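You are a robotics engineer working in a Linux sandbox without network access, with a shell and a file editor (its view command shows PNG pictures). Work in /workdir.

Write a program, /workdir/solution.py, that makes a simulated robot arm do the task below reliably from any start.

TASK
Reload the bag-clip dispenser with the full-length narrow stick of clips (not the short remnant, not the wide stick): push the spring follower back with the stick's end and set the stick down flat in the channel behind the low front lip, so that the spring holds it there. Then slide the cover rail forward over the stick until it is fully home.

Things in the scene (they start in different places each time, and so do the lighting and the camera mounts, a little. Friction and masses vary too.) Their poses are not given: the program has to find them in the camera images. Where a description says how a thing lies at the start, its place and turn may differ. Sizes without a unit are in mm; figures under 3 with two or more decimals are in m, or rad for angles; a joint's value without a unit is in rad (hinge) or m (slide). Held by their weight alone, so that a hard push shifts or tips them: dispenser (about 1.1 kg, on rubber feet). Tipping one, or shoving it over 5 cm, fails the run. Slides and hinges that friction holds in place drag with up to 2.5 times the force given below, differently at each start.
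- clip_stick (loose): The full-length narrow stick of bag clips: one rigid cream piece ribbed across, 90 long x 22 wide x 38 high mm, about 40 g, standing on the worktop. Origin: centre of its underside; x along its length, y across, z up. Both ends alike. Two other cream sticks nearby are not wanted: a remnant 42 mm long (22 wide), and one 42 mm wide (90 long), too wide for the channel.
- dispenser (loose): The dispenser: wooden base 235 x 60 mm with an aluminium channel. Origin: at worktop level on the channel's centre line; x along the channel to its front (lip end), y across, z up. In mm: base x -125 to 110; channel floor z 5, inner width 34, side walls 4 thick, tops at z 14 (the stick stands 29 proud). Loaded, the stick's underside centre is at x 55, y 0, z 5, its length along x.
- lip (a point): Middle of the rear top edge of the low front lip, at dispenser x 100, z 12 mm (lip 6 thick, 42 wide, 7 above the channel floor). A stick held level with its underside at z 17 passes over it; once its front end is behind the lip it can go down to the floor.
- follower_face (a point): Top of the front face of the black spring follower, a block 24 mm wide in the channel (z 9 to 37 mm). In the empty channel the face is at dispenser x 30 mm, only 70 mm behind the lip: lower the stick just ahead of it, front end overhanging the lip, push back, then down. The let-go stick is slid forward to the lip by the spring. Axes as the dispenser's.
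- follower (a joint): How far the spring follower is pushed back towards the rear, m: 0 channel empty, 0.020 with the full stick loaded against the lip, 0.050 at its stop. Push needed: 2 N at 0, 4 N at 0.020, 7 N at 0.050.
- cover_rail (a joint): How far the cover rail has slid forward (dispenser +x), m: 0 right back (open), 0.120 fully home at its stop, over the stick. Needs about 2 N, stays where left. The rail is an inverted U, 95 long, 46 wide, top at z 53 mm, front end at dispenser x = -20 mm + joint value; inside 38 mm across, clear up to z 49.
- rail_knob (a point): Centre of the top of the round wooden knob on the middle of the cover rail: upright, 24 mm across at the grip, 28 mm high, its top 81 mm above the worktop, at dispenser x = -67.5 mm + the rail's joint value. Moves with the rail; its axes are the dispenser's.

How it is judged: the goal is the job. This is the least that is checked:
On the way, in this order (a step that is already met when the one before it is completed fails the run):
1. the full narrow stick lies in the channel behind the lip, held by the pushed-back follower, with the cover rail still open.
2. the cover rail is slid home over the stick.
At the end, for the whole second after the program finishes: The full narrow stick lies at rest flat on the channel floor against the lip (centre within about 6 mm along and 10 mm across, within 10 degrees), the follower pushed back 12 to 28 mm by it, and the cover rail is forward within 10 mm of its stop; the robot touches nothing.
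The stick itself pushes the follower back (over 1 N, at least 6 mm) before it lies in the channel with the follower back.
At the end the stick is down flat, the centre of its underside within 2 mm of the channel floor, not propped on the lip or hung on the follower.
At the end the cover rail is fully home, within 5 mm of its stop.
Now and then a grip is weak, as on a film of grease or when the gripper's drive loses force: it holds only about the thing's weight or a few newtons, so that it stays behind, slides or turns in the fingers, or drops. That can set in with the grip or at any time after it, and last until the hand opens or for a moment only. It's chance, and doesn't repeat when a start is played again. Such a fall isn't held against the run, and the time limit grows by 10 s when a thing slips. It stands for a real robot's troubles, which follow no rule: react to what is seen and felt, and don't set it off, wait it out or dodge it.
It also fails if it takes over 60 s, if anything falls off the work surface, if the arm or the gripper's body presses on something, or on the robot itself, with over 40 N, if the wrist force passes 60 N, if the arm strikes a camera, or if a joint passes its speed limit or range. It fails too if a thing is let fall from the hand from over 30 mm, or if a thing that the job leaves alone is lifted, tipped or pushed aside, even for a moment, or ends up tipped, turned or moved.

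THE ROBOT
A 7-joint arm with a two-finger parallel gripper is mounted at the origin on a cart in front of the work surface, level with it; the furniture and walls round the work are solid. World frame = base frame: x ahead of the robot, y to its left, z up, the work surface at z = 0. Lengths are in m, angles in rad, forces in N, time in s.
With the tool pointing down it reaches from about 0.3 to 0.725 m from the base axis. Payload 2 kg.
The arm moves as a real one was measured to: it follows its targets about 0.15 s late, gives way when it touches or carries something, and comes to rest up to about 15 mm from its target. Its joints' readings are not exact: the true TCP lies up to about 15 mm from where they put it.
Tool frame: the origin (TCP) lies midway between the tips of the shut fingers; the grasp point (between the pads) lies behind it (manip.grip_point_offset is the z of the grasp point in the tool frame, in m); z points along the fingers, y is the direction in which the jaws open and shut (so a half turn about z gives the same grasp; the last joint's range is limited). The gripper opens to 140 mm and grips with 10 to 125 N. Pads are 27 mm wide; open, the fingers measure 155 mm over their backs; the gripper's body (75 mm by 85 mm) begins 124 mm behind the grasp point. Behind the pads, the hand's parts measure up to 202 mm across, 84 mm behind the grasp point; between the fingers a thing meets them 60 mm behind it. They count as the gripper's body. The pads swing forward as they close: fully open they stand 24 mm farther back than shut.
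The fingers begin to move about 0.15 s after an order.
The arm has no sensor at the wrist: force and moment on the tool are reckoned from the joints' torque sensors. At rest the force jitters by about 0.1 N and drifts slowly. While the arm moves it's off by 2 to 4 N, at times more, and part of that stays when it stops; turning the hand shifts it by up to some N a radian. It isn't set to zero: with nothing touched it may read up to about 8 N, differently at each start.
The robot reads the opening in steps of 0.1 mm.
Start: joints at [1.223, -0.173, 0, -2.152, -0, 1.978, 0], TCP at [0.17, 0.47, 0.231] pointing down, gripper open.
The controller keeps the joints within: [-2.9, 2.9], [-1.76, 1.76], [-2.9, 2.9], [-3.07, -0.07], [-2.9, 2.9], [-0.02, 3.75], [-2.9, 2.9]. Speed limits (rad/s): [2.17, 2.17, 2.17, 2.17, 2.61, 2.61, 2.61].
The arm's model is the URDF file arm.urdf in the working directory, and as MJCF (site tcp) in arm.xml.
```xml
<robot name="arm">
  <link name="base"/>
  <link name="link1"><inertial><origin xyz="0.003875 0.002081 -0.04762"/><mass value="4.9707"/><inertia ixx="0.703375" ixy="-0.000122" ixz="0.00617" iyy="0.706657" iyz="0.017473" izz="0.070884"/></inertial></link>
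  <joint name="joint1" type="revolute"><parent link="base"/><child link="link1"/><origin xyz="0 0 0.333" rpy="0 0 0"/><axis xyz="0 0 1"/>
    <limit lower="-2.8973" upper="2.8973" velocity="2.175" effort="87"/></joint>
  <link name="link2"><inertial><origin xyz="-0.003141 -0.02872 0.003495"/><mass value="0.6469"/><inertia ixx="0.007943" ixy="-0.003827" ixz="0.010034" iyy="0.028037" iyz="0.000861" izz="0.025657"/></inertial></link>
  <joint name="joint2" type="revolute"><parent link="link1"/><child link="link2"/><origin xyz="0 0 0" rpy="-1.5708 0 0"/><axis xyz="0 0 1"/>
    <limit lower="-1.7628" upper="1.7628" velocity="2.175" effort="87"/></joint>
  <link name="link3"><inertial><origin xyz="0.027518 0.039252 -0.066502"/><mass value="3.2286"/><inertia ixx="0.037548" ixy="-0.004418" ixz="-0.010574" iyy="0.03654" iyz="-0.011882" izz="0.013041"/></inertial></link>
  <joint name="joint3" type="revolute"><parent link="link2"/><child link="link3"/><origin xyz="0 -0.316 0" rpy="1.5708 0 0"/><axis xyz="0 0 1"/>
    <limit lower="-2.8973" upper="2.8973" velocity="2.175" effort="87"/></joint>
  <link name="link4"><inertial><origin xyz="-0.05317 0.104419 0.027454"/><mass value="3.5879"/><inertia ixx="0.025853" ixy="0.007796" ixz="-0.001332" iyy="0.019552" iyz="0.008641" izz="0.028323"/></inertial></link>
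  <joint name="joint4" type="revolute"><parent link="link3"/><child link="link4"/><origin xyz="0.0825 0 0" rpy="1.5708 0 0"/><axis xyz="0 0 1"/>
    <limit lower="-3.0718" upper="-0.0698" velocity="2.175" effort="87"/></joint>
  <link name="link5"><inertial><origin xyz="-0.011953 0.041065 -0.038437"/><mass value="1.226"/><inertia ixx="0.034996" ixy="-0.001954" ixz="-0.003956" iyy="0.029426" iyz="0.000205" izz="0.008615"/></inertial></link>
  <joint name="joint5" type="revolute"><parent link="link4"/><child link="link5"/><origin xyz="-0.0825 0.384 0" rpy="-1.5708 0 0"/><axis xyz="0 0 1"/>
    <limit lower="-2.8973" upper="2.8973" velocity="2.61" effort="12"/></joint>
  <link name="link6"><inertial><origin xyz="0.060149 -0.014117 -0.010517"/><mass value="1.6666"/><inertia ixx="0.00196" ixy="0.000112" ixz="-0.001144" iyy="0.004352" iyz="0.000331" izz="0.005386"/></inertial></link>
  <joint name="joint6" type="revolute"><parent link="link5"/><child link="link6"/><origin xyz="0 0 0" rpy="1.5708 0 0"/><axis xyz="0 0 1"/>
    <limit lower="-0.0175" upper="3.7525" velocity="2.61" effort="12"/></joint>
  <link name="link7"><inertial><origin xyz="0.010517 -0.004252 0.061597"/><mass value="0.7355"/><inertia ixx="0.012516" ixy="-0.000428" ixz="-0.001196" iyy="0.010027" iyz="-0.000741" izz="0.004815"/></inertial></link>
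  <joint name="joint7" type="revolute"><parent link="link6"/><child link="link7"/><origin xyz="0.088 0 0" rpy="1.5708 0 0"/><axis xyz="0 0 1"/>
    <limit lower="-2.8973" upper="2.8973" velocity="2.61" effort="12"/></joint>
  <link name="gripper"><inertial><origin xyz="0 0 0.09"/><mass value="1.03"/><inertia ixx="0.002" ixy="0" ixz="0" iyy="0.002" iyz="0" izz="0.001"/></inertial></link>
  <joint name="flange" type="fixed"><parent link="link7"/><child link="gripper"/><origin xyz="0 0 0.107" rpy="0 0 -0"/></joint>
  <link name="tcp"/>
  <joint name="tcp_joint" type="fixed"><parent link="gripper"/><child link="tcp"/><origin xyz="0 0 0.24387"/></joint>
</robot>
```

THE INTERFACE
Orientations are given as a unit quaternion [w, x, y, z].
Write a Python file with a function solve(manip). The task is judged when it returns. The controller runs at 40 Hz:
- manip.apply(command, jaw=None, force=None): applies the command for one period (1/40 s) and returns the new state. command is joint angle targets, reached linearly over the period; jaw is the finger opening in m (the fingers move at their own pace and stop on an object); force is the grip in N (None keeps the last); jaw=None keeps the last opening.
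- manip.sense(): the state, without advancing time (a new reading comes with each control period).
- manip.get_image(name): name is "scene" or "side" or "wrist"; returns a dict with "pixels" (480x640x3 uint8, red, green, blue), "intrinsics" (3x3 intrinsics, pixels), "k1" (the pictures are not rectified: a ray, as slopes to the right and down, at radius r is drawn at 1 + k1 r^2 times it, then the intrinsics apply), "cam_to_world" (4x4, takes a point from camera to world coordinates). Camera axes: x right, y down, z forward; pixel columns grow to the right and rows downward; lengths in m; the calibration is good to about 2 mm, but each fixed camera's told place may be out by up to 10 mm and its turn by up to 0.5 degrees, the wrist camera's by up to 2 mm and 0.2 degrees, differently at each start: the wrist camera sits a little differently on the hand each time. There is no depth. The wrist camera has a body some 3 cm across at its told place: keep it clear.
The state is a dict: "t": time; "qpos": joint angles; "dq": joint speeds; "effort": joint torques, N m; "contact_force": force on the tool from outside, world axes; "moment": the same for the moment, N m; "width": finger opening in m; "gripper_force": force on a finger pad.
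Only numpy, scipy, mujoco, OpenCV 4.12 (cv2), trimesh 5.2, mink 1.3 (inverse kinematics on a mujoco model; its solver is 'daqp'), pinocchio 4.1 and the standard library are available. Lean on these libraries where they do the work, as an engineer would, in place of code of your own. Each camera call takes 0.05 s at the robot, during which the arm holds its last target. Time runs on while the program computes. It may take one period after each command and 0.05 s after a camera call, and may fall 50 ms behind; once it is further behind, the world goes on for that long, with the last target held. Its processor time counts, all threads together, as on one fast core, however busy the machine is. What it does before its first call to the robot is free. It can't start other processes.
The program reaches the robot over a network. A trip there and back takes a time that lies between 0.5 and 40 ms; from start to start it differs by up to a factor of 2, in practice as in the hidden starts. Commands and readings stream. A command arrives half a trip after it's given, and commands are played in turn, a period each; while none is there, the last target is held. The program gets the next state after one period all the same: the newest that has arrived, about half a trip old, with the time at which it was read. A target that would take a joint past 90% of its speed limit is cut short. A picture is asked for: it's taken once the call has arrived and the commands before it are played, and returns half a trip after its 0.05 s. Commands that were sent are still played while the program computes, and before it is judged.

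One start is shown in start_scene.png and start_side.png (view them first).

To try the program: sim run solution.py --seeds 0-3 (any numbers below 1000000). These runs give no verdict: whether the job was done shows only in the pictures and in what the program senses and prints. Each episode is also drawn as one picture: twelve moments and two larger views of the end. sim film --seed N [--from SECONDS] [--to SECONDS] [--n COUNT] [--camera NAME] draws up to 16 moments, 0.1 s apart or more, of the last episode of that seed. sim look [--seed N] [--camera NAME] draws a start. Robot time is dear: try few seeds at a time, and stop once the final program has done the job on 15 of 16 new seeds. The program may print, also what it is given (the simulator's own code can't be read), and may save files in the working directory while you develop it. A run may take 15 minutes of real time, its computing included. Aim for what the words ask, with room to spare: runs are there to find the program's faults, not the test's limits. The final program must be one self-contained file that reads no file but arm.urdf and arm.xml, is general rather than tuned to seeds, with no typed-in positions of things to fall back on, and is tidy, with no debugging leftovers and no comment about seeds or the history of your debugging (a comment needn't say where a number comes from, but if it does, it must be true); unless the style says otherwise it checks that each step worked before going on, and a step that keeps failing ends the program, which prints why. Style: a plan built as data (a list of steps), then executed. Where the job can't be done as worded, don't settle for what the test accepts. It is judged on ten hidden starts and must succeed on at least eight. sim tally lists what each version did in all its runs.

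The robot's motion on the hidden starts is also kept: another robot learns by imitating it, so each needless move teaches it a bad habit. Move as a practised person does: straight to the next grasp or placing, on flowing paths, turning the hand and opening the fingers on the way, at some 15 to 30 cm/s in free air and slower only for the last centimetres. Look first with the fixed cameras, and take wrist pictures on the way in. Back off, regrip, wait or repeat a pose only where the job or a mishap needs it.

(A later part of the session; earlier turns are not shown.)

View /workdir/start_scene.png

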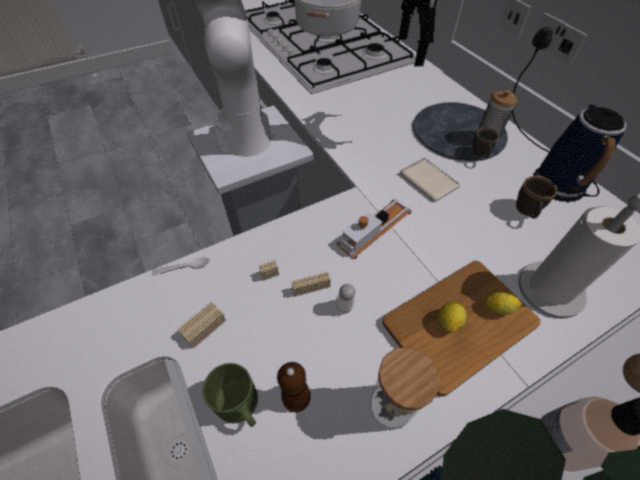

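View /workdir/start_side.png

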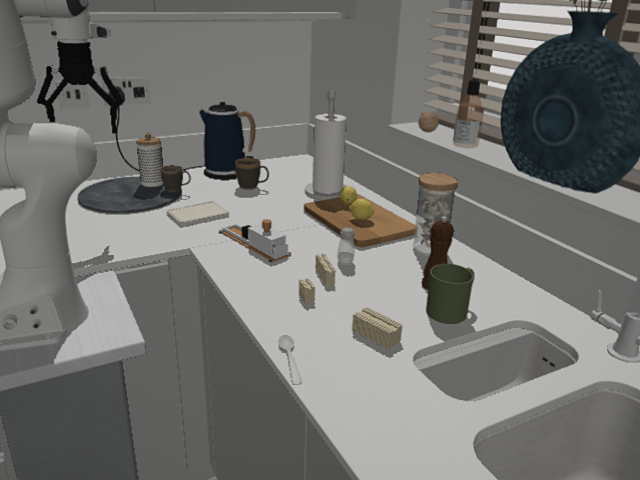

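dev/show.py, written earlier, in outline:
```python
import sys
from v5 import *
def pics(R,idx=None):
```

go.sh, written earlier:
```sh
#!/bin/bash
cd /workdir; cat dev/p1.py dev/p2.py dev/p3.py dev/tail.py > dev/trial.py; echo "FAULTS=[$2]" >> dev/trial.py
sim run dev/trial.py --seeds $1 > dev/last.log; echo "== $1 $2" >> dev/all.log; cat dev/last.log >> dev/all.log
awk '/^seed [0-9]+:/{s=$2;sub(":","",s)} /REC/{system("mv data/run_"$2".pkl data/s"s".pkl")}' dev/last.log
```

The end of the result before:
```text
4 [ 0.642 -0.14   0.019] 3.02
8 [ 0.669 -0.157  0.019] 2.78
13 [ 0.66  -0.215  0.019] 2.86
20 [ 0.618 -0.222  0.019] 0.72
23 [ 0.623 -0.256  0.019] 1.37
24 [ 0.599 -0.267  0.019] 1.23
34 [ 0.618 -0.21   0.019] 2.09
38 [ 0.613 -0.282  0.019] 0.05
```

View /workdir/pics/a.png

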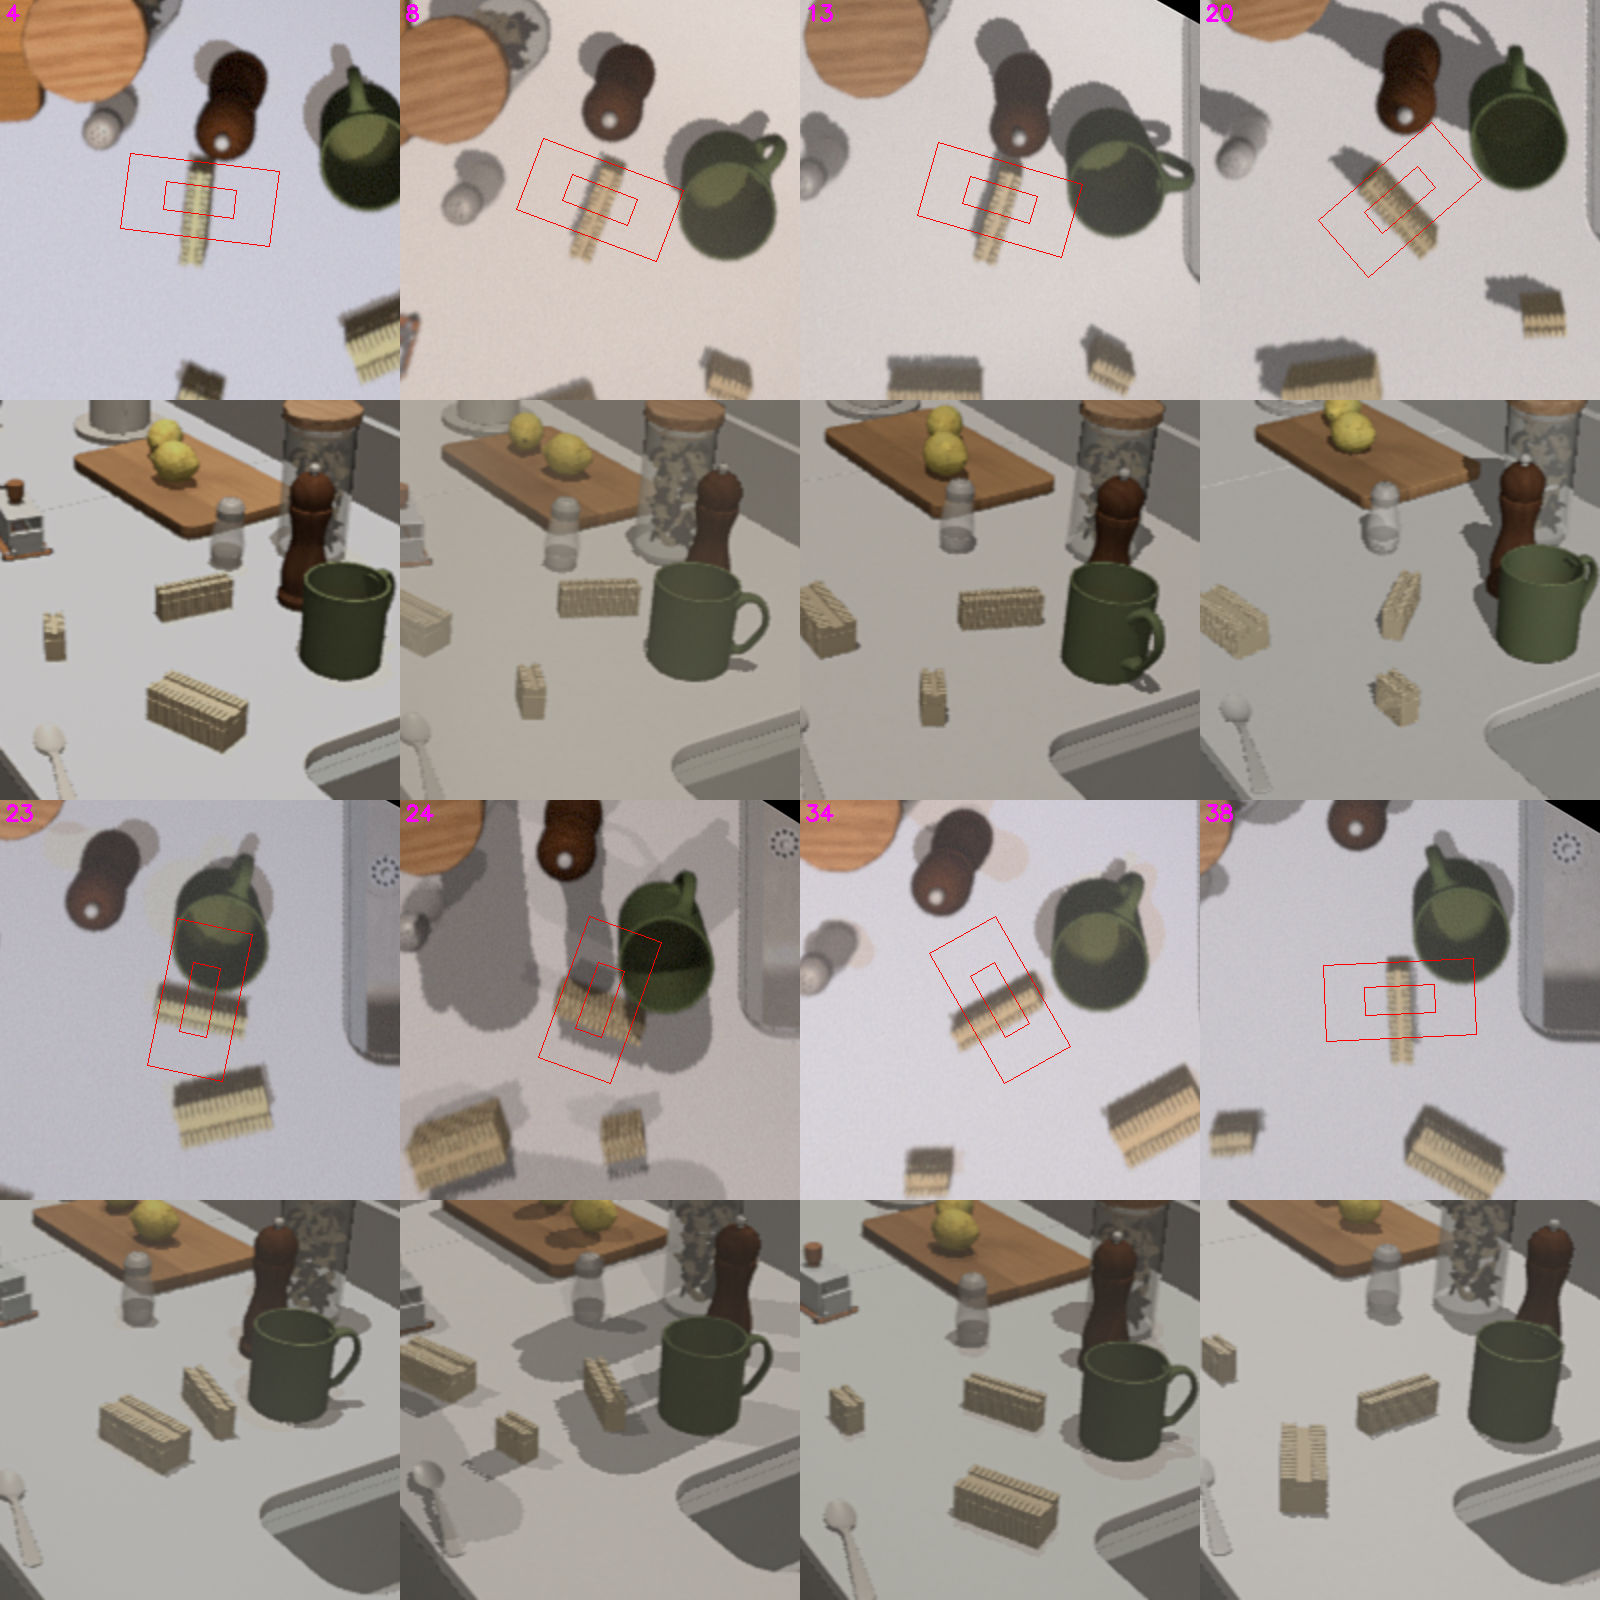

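```bash
cd /workdir && for s in 20 21 22 23 24 25; do sim look --seed $s --camera scene; done
```

```text
picture: /workdir/pics/look_6.png
picture: /workdir/pics/look_7.png
picture: /workdir/pics/look_8.png
picture: /workdir/pics/look_9.png
picture: /workdir/pics/look_10.png
picture: /workdir/pics/look_11.png
```

```bash
cd /workdir && python -c "
import cv2,numpy as np
a=[cv2.resize(cv2.imread('pics/look_%d.png'%i),(640,480)) for i in range(6,12)]
cv2.imwrite('pics/a.png',np.vstack([np.hstack(a[:3]),np.hstack(a[3:])]))"
```

View /workdir/pics/a.png

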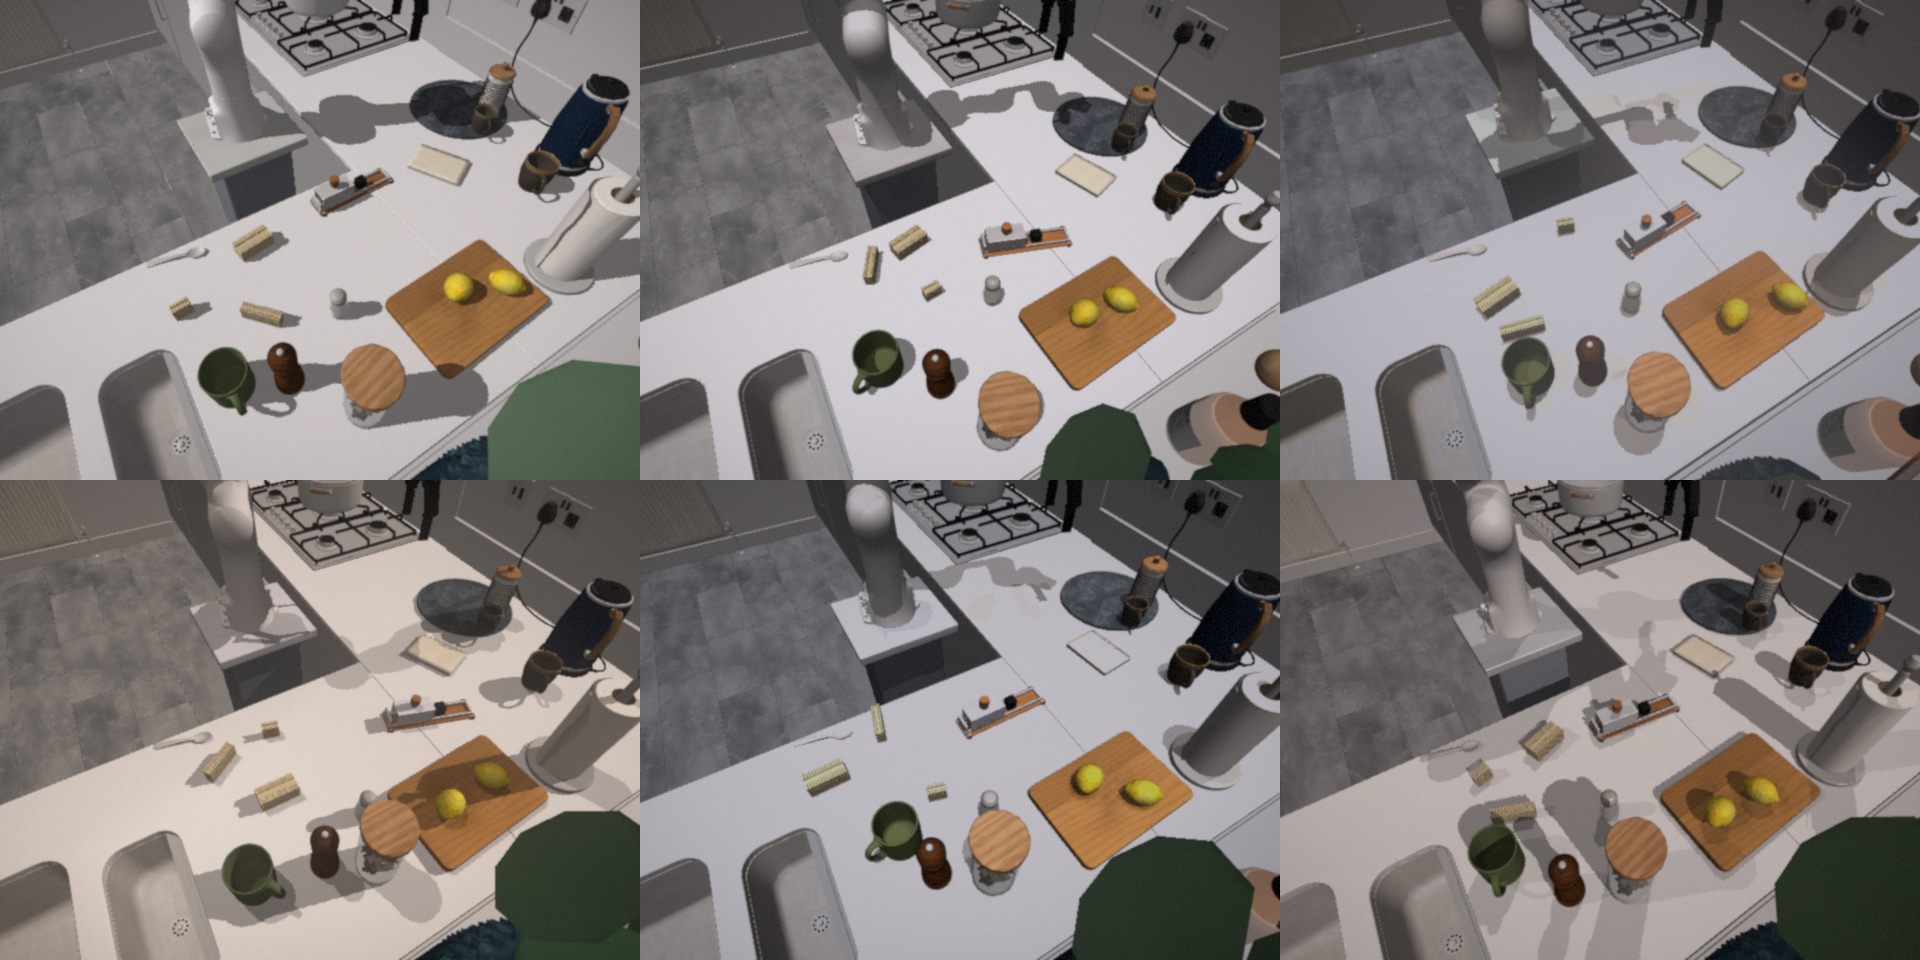

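```bash
cd /workdir/dev && ./go.sh 22,25; cat last.log; python show.py p 22 25; sim tally | tail -12; cd ..; sim film --seed 22 --from 3.2 --to 5.6 --n 12 --camera side
```

View /workdir/pics/a.png

```text
seed 22: ran (18.04 s, 0.05 s of it while the program computed)
  peaks (forces smoothed over 0.04 s; joint_speed as a share of its limit): {'wrist_N': 12.09, 'joint_speed': 0.42}
  printed:
    0.07 survey
    0.29 reach_stick
          stick#3 1.00 [-1.  -0.3  4.  21.8  2.7  0. ]
    3.76 grasp_stick
          stick#4 1.00 [4.  0.1 0.1 1.2 0.2 0.6]
          {'held': '[4.4 0.1 1.7]', 'centre': '[ 0.4 -0.   1.6]'}
    5.22 carry_stick
          disp#5 1.00 [ 2.2  3.2  4.1  2.4  1.3 -9.2  1.3] [542.3 141.    4.1] rail 8.3
          stick#5 1.00 [ 0.4  0.   0.2  0.3 22.8  0.4]
    7.88 enter_channel
          disp#6 0.98 [ 2.9  0.2 -0.4  5.6  1.  -2.4  0. ] [541.8 143.9   3.6] rail 8.4
          stick#6 0.97 [0.2 0.1 0.1 0.1 8.  0.3]
    8.97 push_follower
          disp#7 0.87 [-0.2  0.2  0.1  0.5  0.8 -4.4  0. ] [541.6 143.7   3.8] rail 8.4
          stick#7 1.00 [ 2.1 -0.   0.2  0.4 -8.   0. ]
    10.53 set_down
          stick#8 0.97 [ 1.4  0.   1.3  0.9  4.7 -0.2]
    11.54 release_stick
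          disp#9 0.88 [-0.9  0.1 -1.1 -0.6  1.7 -1.1  0. ] [541.7 142.8   2.6] rail 8.4
          stick#9 0.94 [ 0.   0.3  1.2  7.5  4.5 -4. ]
    12.28 grip_knob
    13.57 slide_rail
          {'shift': '-1.5', 'sc': '9.6'}
    15.64 leave_knob
          disp#11 0.88 [ 1.1  0.   1.3 -7.8  2.   4.2 -2.8] [541.9 139.9   3.9] rail 121.7
          {'shift': '-4.', 'rail': '124.5', 'scores': '[10. 10.]'}
    16.73 confirm_home
    The stick is loaded and the rail is home.
    REC 6487851634
seed 25: ran (18.0 s, 0.05 s of it while the program computed)
  peaks (forces smoothed over 0.04 s; joint_speed as a share of its limit): {'wrist_N': 12.6, 'joint_speed': 0.4}
  printed:
    0.07 survey
    0.30 reach_stick
          stick#3 1.00 [-1.1 -0.2  4.1 22.2  1.7 -0.2]
    3.74 grasp_stick
          stick#4 0.97 [ 3.9 -1.7  0.2  2.5  0.2  0. ]
          {'held': '[ 4.3 -1.7  1.8]', 'centre': '[ 0.3 -0.   1.6]'}
    5.23 carry_stick
          disp#5 1.00 [ -4.1   2.3   4.8  18.8   1.1 -13.7  -1.2] [523.3 104.1   4.8] rail 5.8
          stick#5 0.97 [ 0.1 -0.1 -0.2  1.  13.6 -0.5]
    7.76 enter_channel
          disp#6 0.96 [ 2.9  0.9 -0.2  4.6  0.1 -1.1 -0. ] [522.7 107.    4.6] rail 5.8
          stick#6 0.95 [ 0.  -0.1 -0.   0.9  9.2 -0.9]
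    8.86 push_follower
          disp#7 0.86 [-0.1  0.2  0.4  0.3  0.1 -4.1 -0. ] [522.5 106.9   5. ] rail 5.8
          stick#7 0.97 [-0.8 -0.2  1.7  1.  29.1 -0.7]
    10.43 set_down
          stick#8 0.97 [-0.6 -0.   1.6  0.3 25.  -0.3]
    11.42 release_stick
          disp#9 0.89 [-1.  -0.2 -1.4 -1.   1.5 -2.2  0. ] [522.6 105.9   3.6] rail 5.8
          stick#9 1.00 [ 0.2  1.5  0.6 10.9  4.9 -2.3]
    12.16 grip_knob
    13.48 slide_rail
          {'shift': '-0.5', 'sc': '10.'}
    15.58 leave_knob
          disp#11 0.88 [ 1.2 -0.7  0.8 -3.5  1.3  3.8 -2.8] [523.  103.    4.4] rail 121.7
          {'shift': '-4.', 'rail': '124.5', 'scores': '[10. 10.]'}
    16.68 confirm_home
    The stick is loaded and the rail is home.
    REC 6485856575
seed 22 drawn, picture: /workdir/pics/film_89_22.png
seed 25 drawn, picture: /workdir/pics/film_89_25.png
2 run
version 11, dev/trial.py: 1 runs, on seeds 8; peak wrist force 19 N, highest fall 0 mm, largest shift of a thing to be left alone 1 mm
version 12, dev/trial.py: 1 runs, on seeds 9; peak wrist force 40 N, highest fall 72 mm, largest shift of a thing to be left alone 1 mm
version 13, dev/trial.py: 1 runs, on seeds 10; peak wrist force 13 N, highest fall 0 mm, largest shift of a thing to be left alone 1 mm
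version 14, dev/trial.py: 3 runs, on seeds 8,11-12; peak wrist force 14 N, highest fall 0 mm, largest shift of a thing to be left alone 1 mm
version 15, dev/trial.py: 2 runs, on seeds 9,12; peak wrist force 19 N, highest fall 78 mm, largest shift of a thing to be left alone 1 mm
version 16, dev/trial.py: 1 runs, on seeds 13; peak wrist force 12 N, highest fall 0 mm, largest shift of a thing to be left alone 0 mm
version 17, dev/trial.py: 1 runs, on seeds 14; peak wrist force 13 N, highest fall 4 mm, largest shift of a thing to be left alone 1 mm
version 18, dev/trial.py: 1 runs, on seeds 15; peak wrist force 15 N, highest fall 0 mm, largest shift of a thing to be left alone 0 mm
version 19, dev/trial.py: 1 runs, on seeds 16; peak wrist force 13 N, highest fall 40 mm, largest shift of a thing to be left alone 0 mm
version 20, dev/trial.py: 1 runs, on seeds 17; peak wrist force 12 N, highest fall 59 mm, largest shift of a thing to be left alone 1 mm
version 21, dev/trial.py: 2 runs, on seeds 22,25; peak wrist force 13 N, highest fall 0 mm, largest shift of a thing to be left alone 1 mm
The program as it stands hasn't run.
picture: /workdir/pics/part_1_22.png
```

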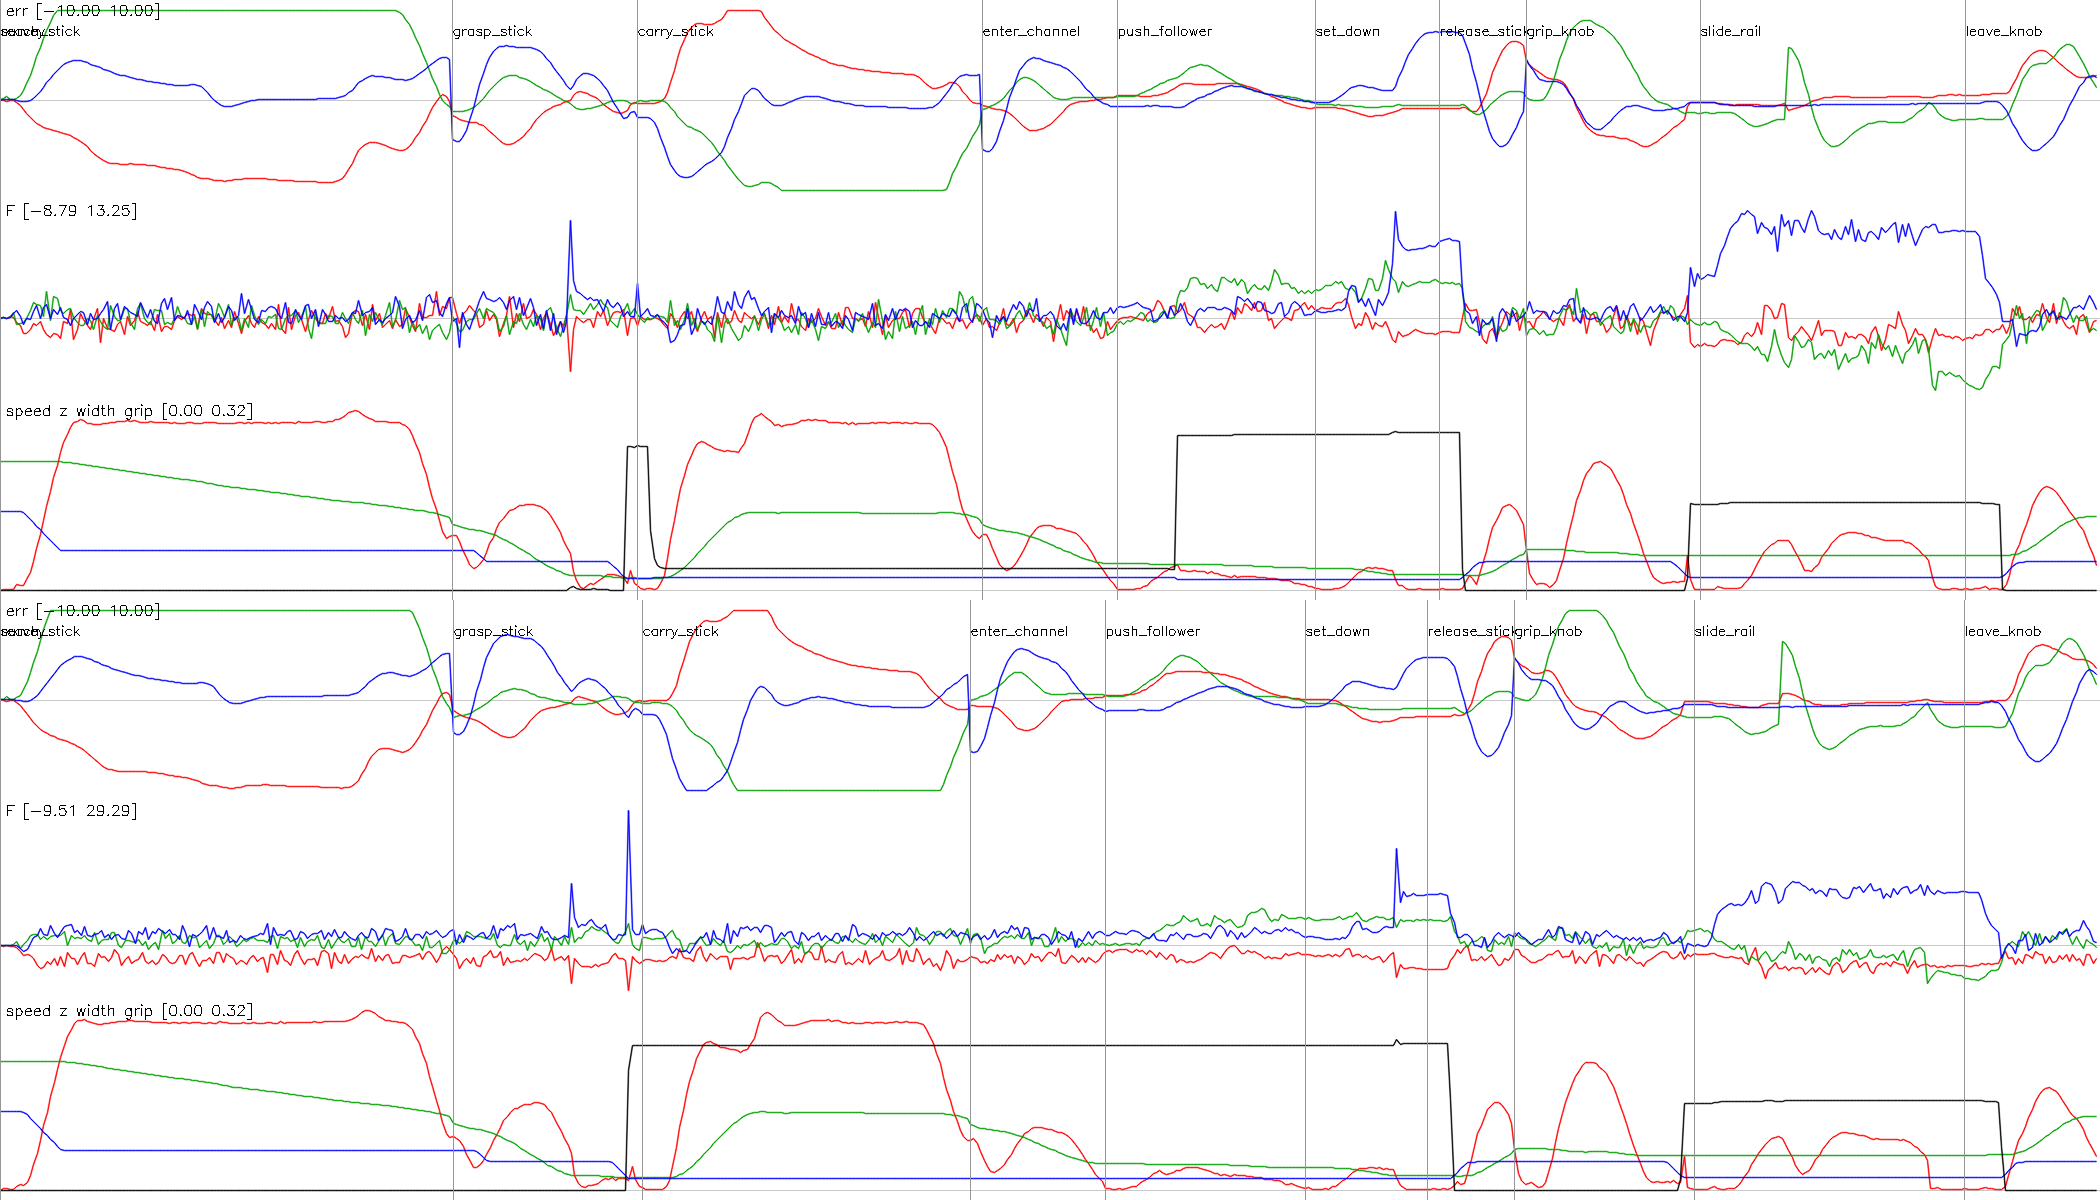

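View /workdir/pics/part_1_22.png

```bash
cd /workdir/dev && python - <<'E'
from show import *
o=[]
for s in (22,25):
    R=pickle.load(open('../data/s%d.pkl'%s,'rb'))
    o.append(np.hstack([cv2.resize(R['shots'][i][1]['pixels'],None,fx=1.5,fy=1.5) for i in (3,4)]))
    i=[x[2] for x in R['steps'] if x[1]=='grasp_stick'][0]
    for k in range(i+34,i+62,2): st=R['states'][k][1];print(s,k,R['ticks'][k]['hand'][:3,3]*1e3,'%.1f'%(st['width']*1e3),np.array(st['contact_force']),'%.1f'%st['gripper_force'])
save('../pics/a.png',np.vstack(o))
E
```

View /workdir/pics/a.png

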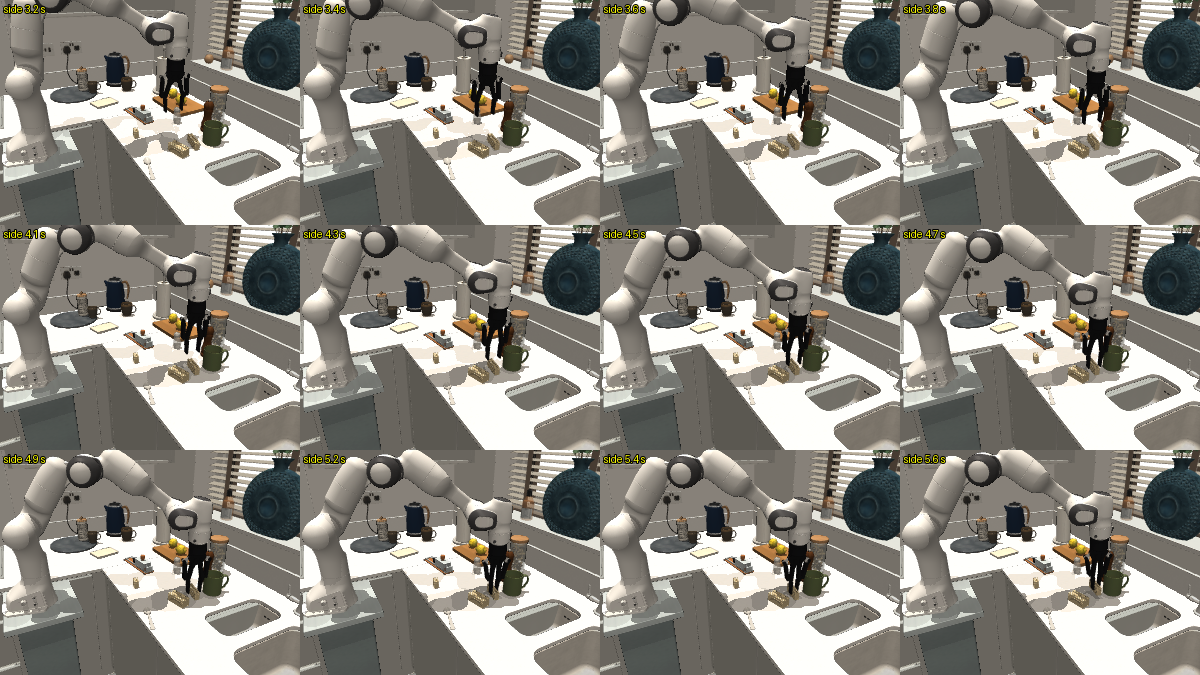

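```text
22 169 [ 627.8 -274.3   28.3] 50.0 [-0.4 -2.  -5.3] 0.0
22 171 [ 628.5 -274.8   26.2] 50.0 [-2.1 -1.3 -0.2] 1.4
22 173 [ 628.8 -275.1   26.2] 50.0 [-1.  -1.4 -1.9] 0.2
22 175 [ 628.7 -275.1   26. ] 50.0 [-0.9 -1.2 -2.6] 0.3
22 177 [ 628.3 -274.9   25.7] 50.0 [-1.8 -1.3 -2.7] 0.4
22 179 [ 627.8 -274.7   25.1] 50.0 [-0.5 -0.  -3.3] 0.2
22 181 [ 627.1 -274.4   24. ] 50.0 [-1.6 -1.1 -2.5] 0.0
22 183 [ 626.7 -274.2   22.7] 42.1 [-0.  -3.  -3.5] 0.0
22 185 [ 626.4 -274.1   21.5] 29.7 [ 0.1 -2.2 -3.5] 0.0
22 187 [ 626.7 -274.2   21.1] 19.8 [-2.9 -0.5 -4. ] 51.1
22 189 [ 627.7 -274.5   21.7] 19.8 [-0.6 -1.2 -4.6] 51.0
22 191 [ 627.6 -274.2   21. ] 19.8 [-0.5 -2.4 -4.7] 51.2
22 193 [ 627.6 -274.2   21. ] 19.8 [-0.9 -2.3 -3.7] 51.3
22 195 [ 627.6 -274.1   21. ] 21.5 [-0.6 -2.2 -4.6] 11.4
25 168 [ 603.5 -278.6   28.1] 50.0 [ 0.7 -2.5 -0.4] 0.0
25 170 [ 604.  -278.8   26. ] 50.0 [ 0.  -2.1  3.9] 0.0
25 172 [ 604.1 -278.8   25.7] 50.0 [-1.8 -1.3  2.3] 0.0
25 174 [ 603.9 -278.7   25.5] 50.0 [-1.7  0.5  3.1] 0.0
25 176 [ 603.6 -278.5   25.2] 50.0 [-1.3  0.7  2.3] 0.0
25 178 [ 603.1 -278.3   24.7] 50.0 [-1.3  0.7  1.5] 0.0
25 180 [ 602.6 -278.    24. ] 50.0 [-0.8 -0.5  0.2] 0.0
25 182 [ 602.3 -277.9   23.1] 44.0 [ 1.  -2.2 -0.7] 0.0
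25 184 [ 602.3 -277.9   22. ] 31.8 [ 0.1 -0.9  0.1] 0.0
25 186 [ 602.6 -278.1   21.2] 20.2 [-6.8  2.  27.1] 42.6
25 188 [ 603.7 -278.6   22.1] 19.8 [-0.5 -3.4  0.2] 51.4
25 190 [ 603.7 -278.6   21.5] 19.8 [-0.7 -1.   2.5] 51.7
25 192 [ 603.7 -278.6   21.5] 19.8 [-0.3 -1.2  1.2] 51.6
25 194 [ 603.8 -278.6   21.5] 19.8 [-0.6 -1.3  1.3] 51.6
```

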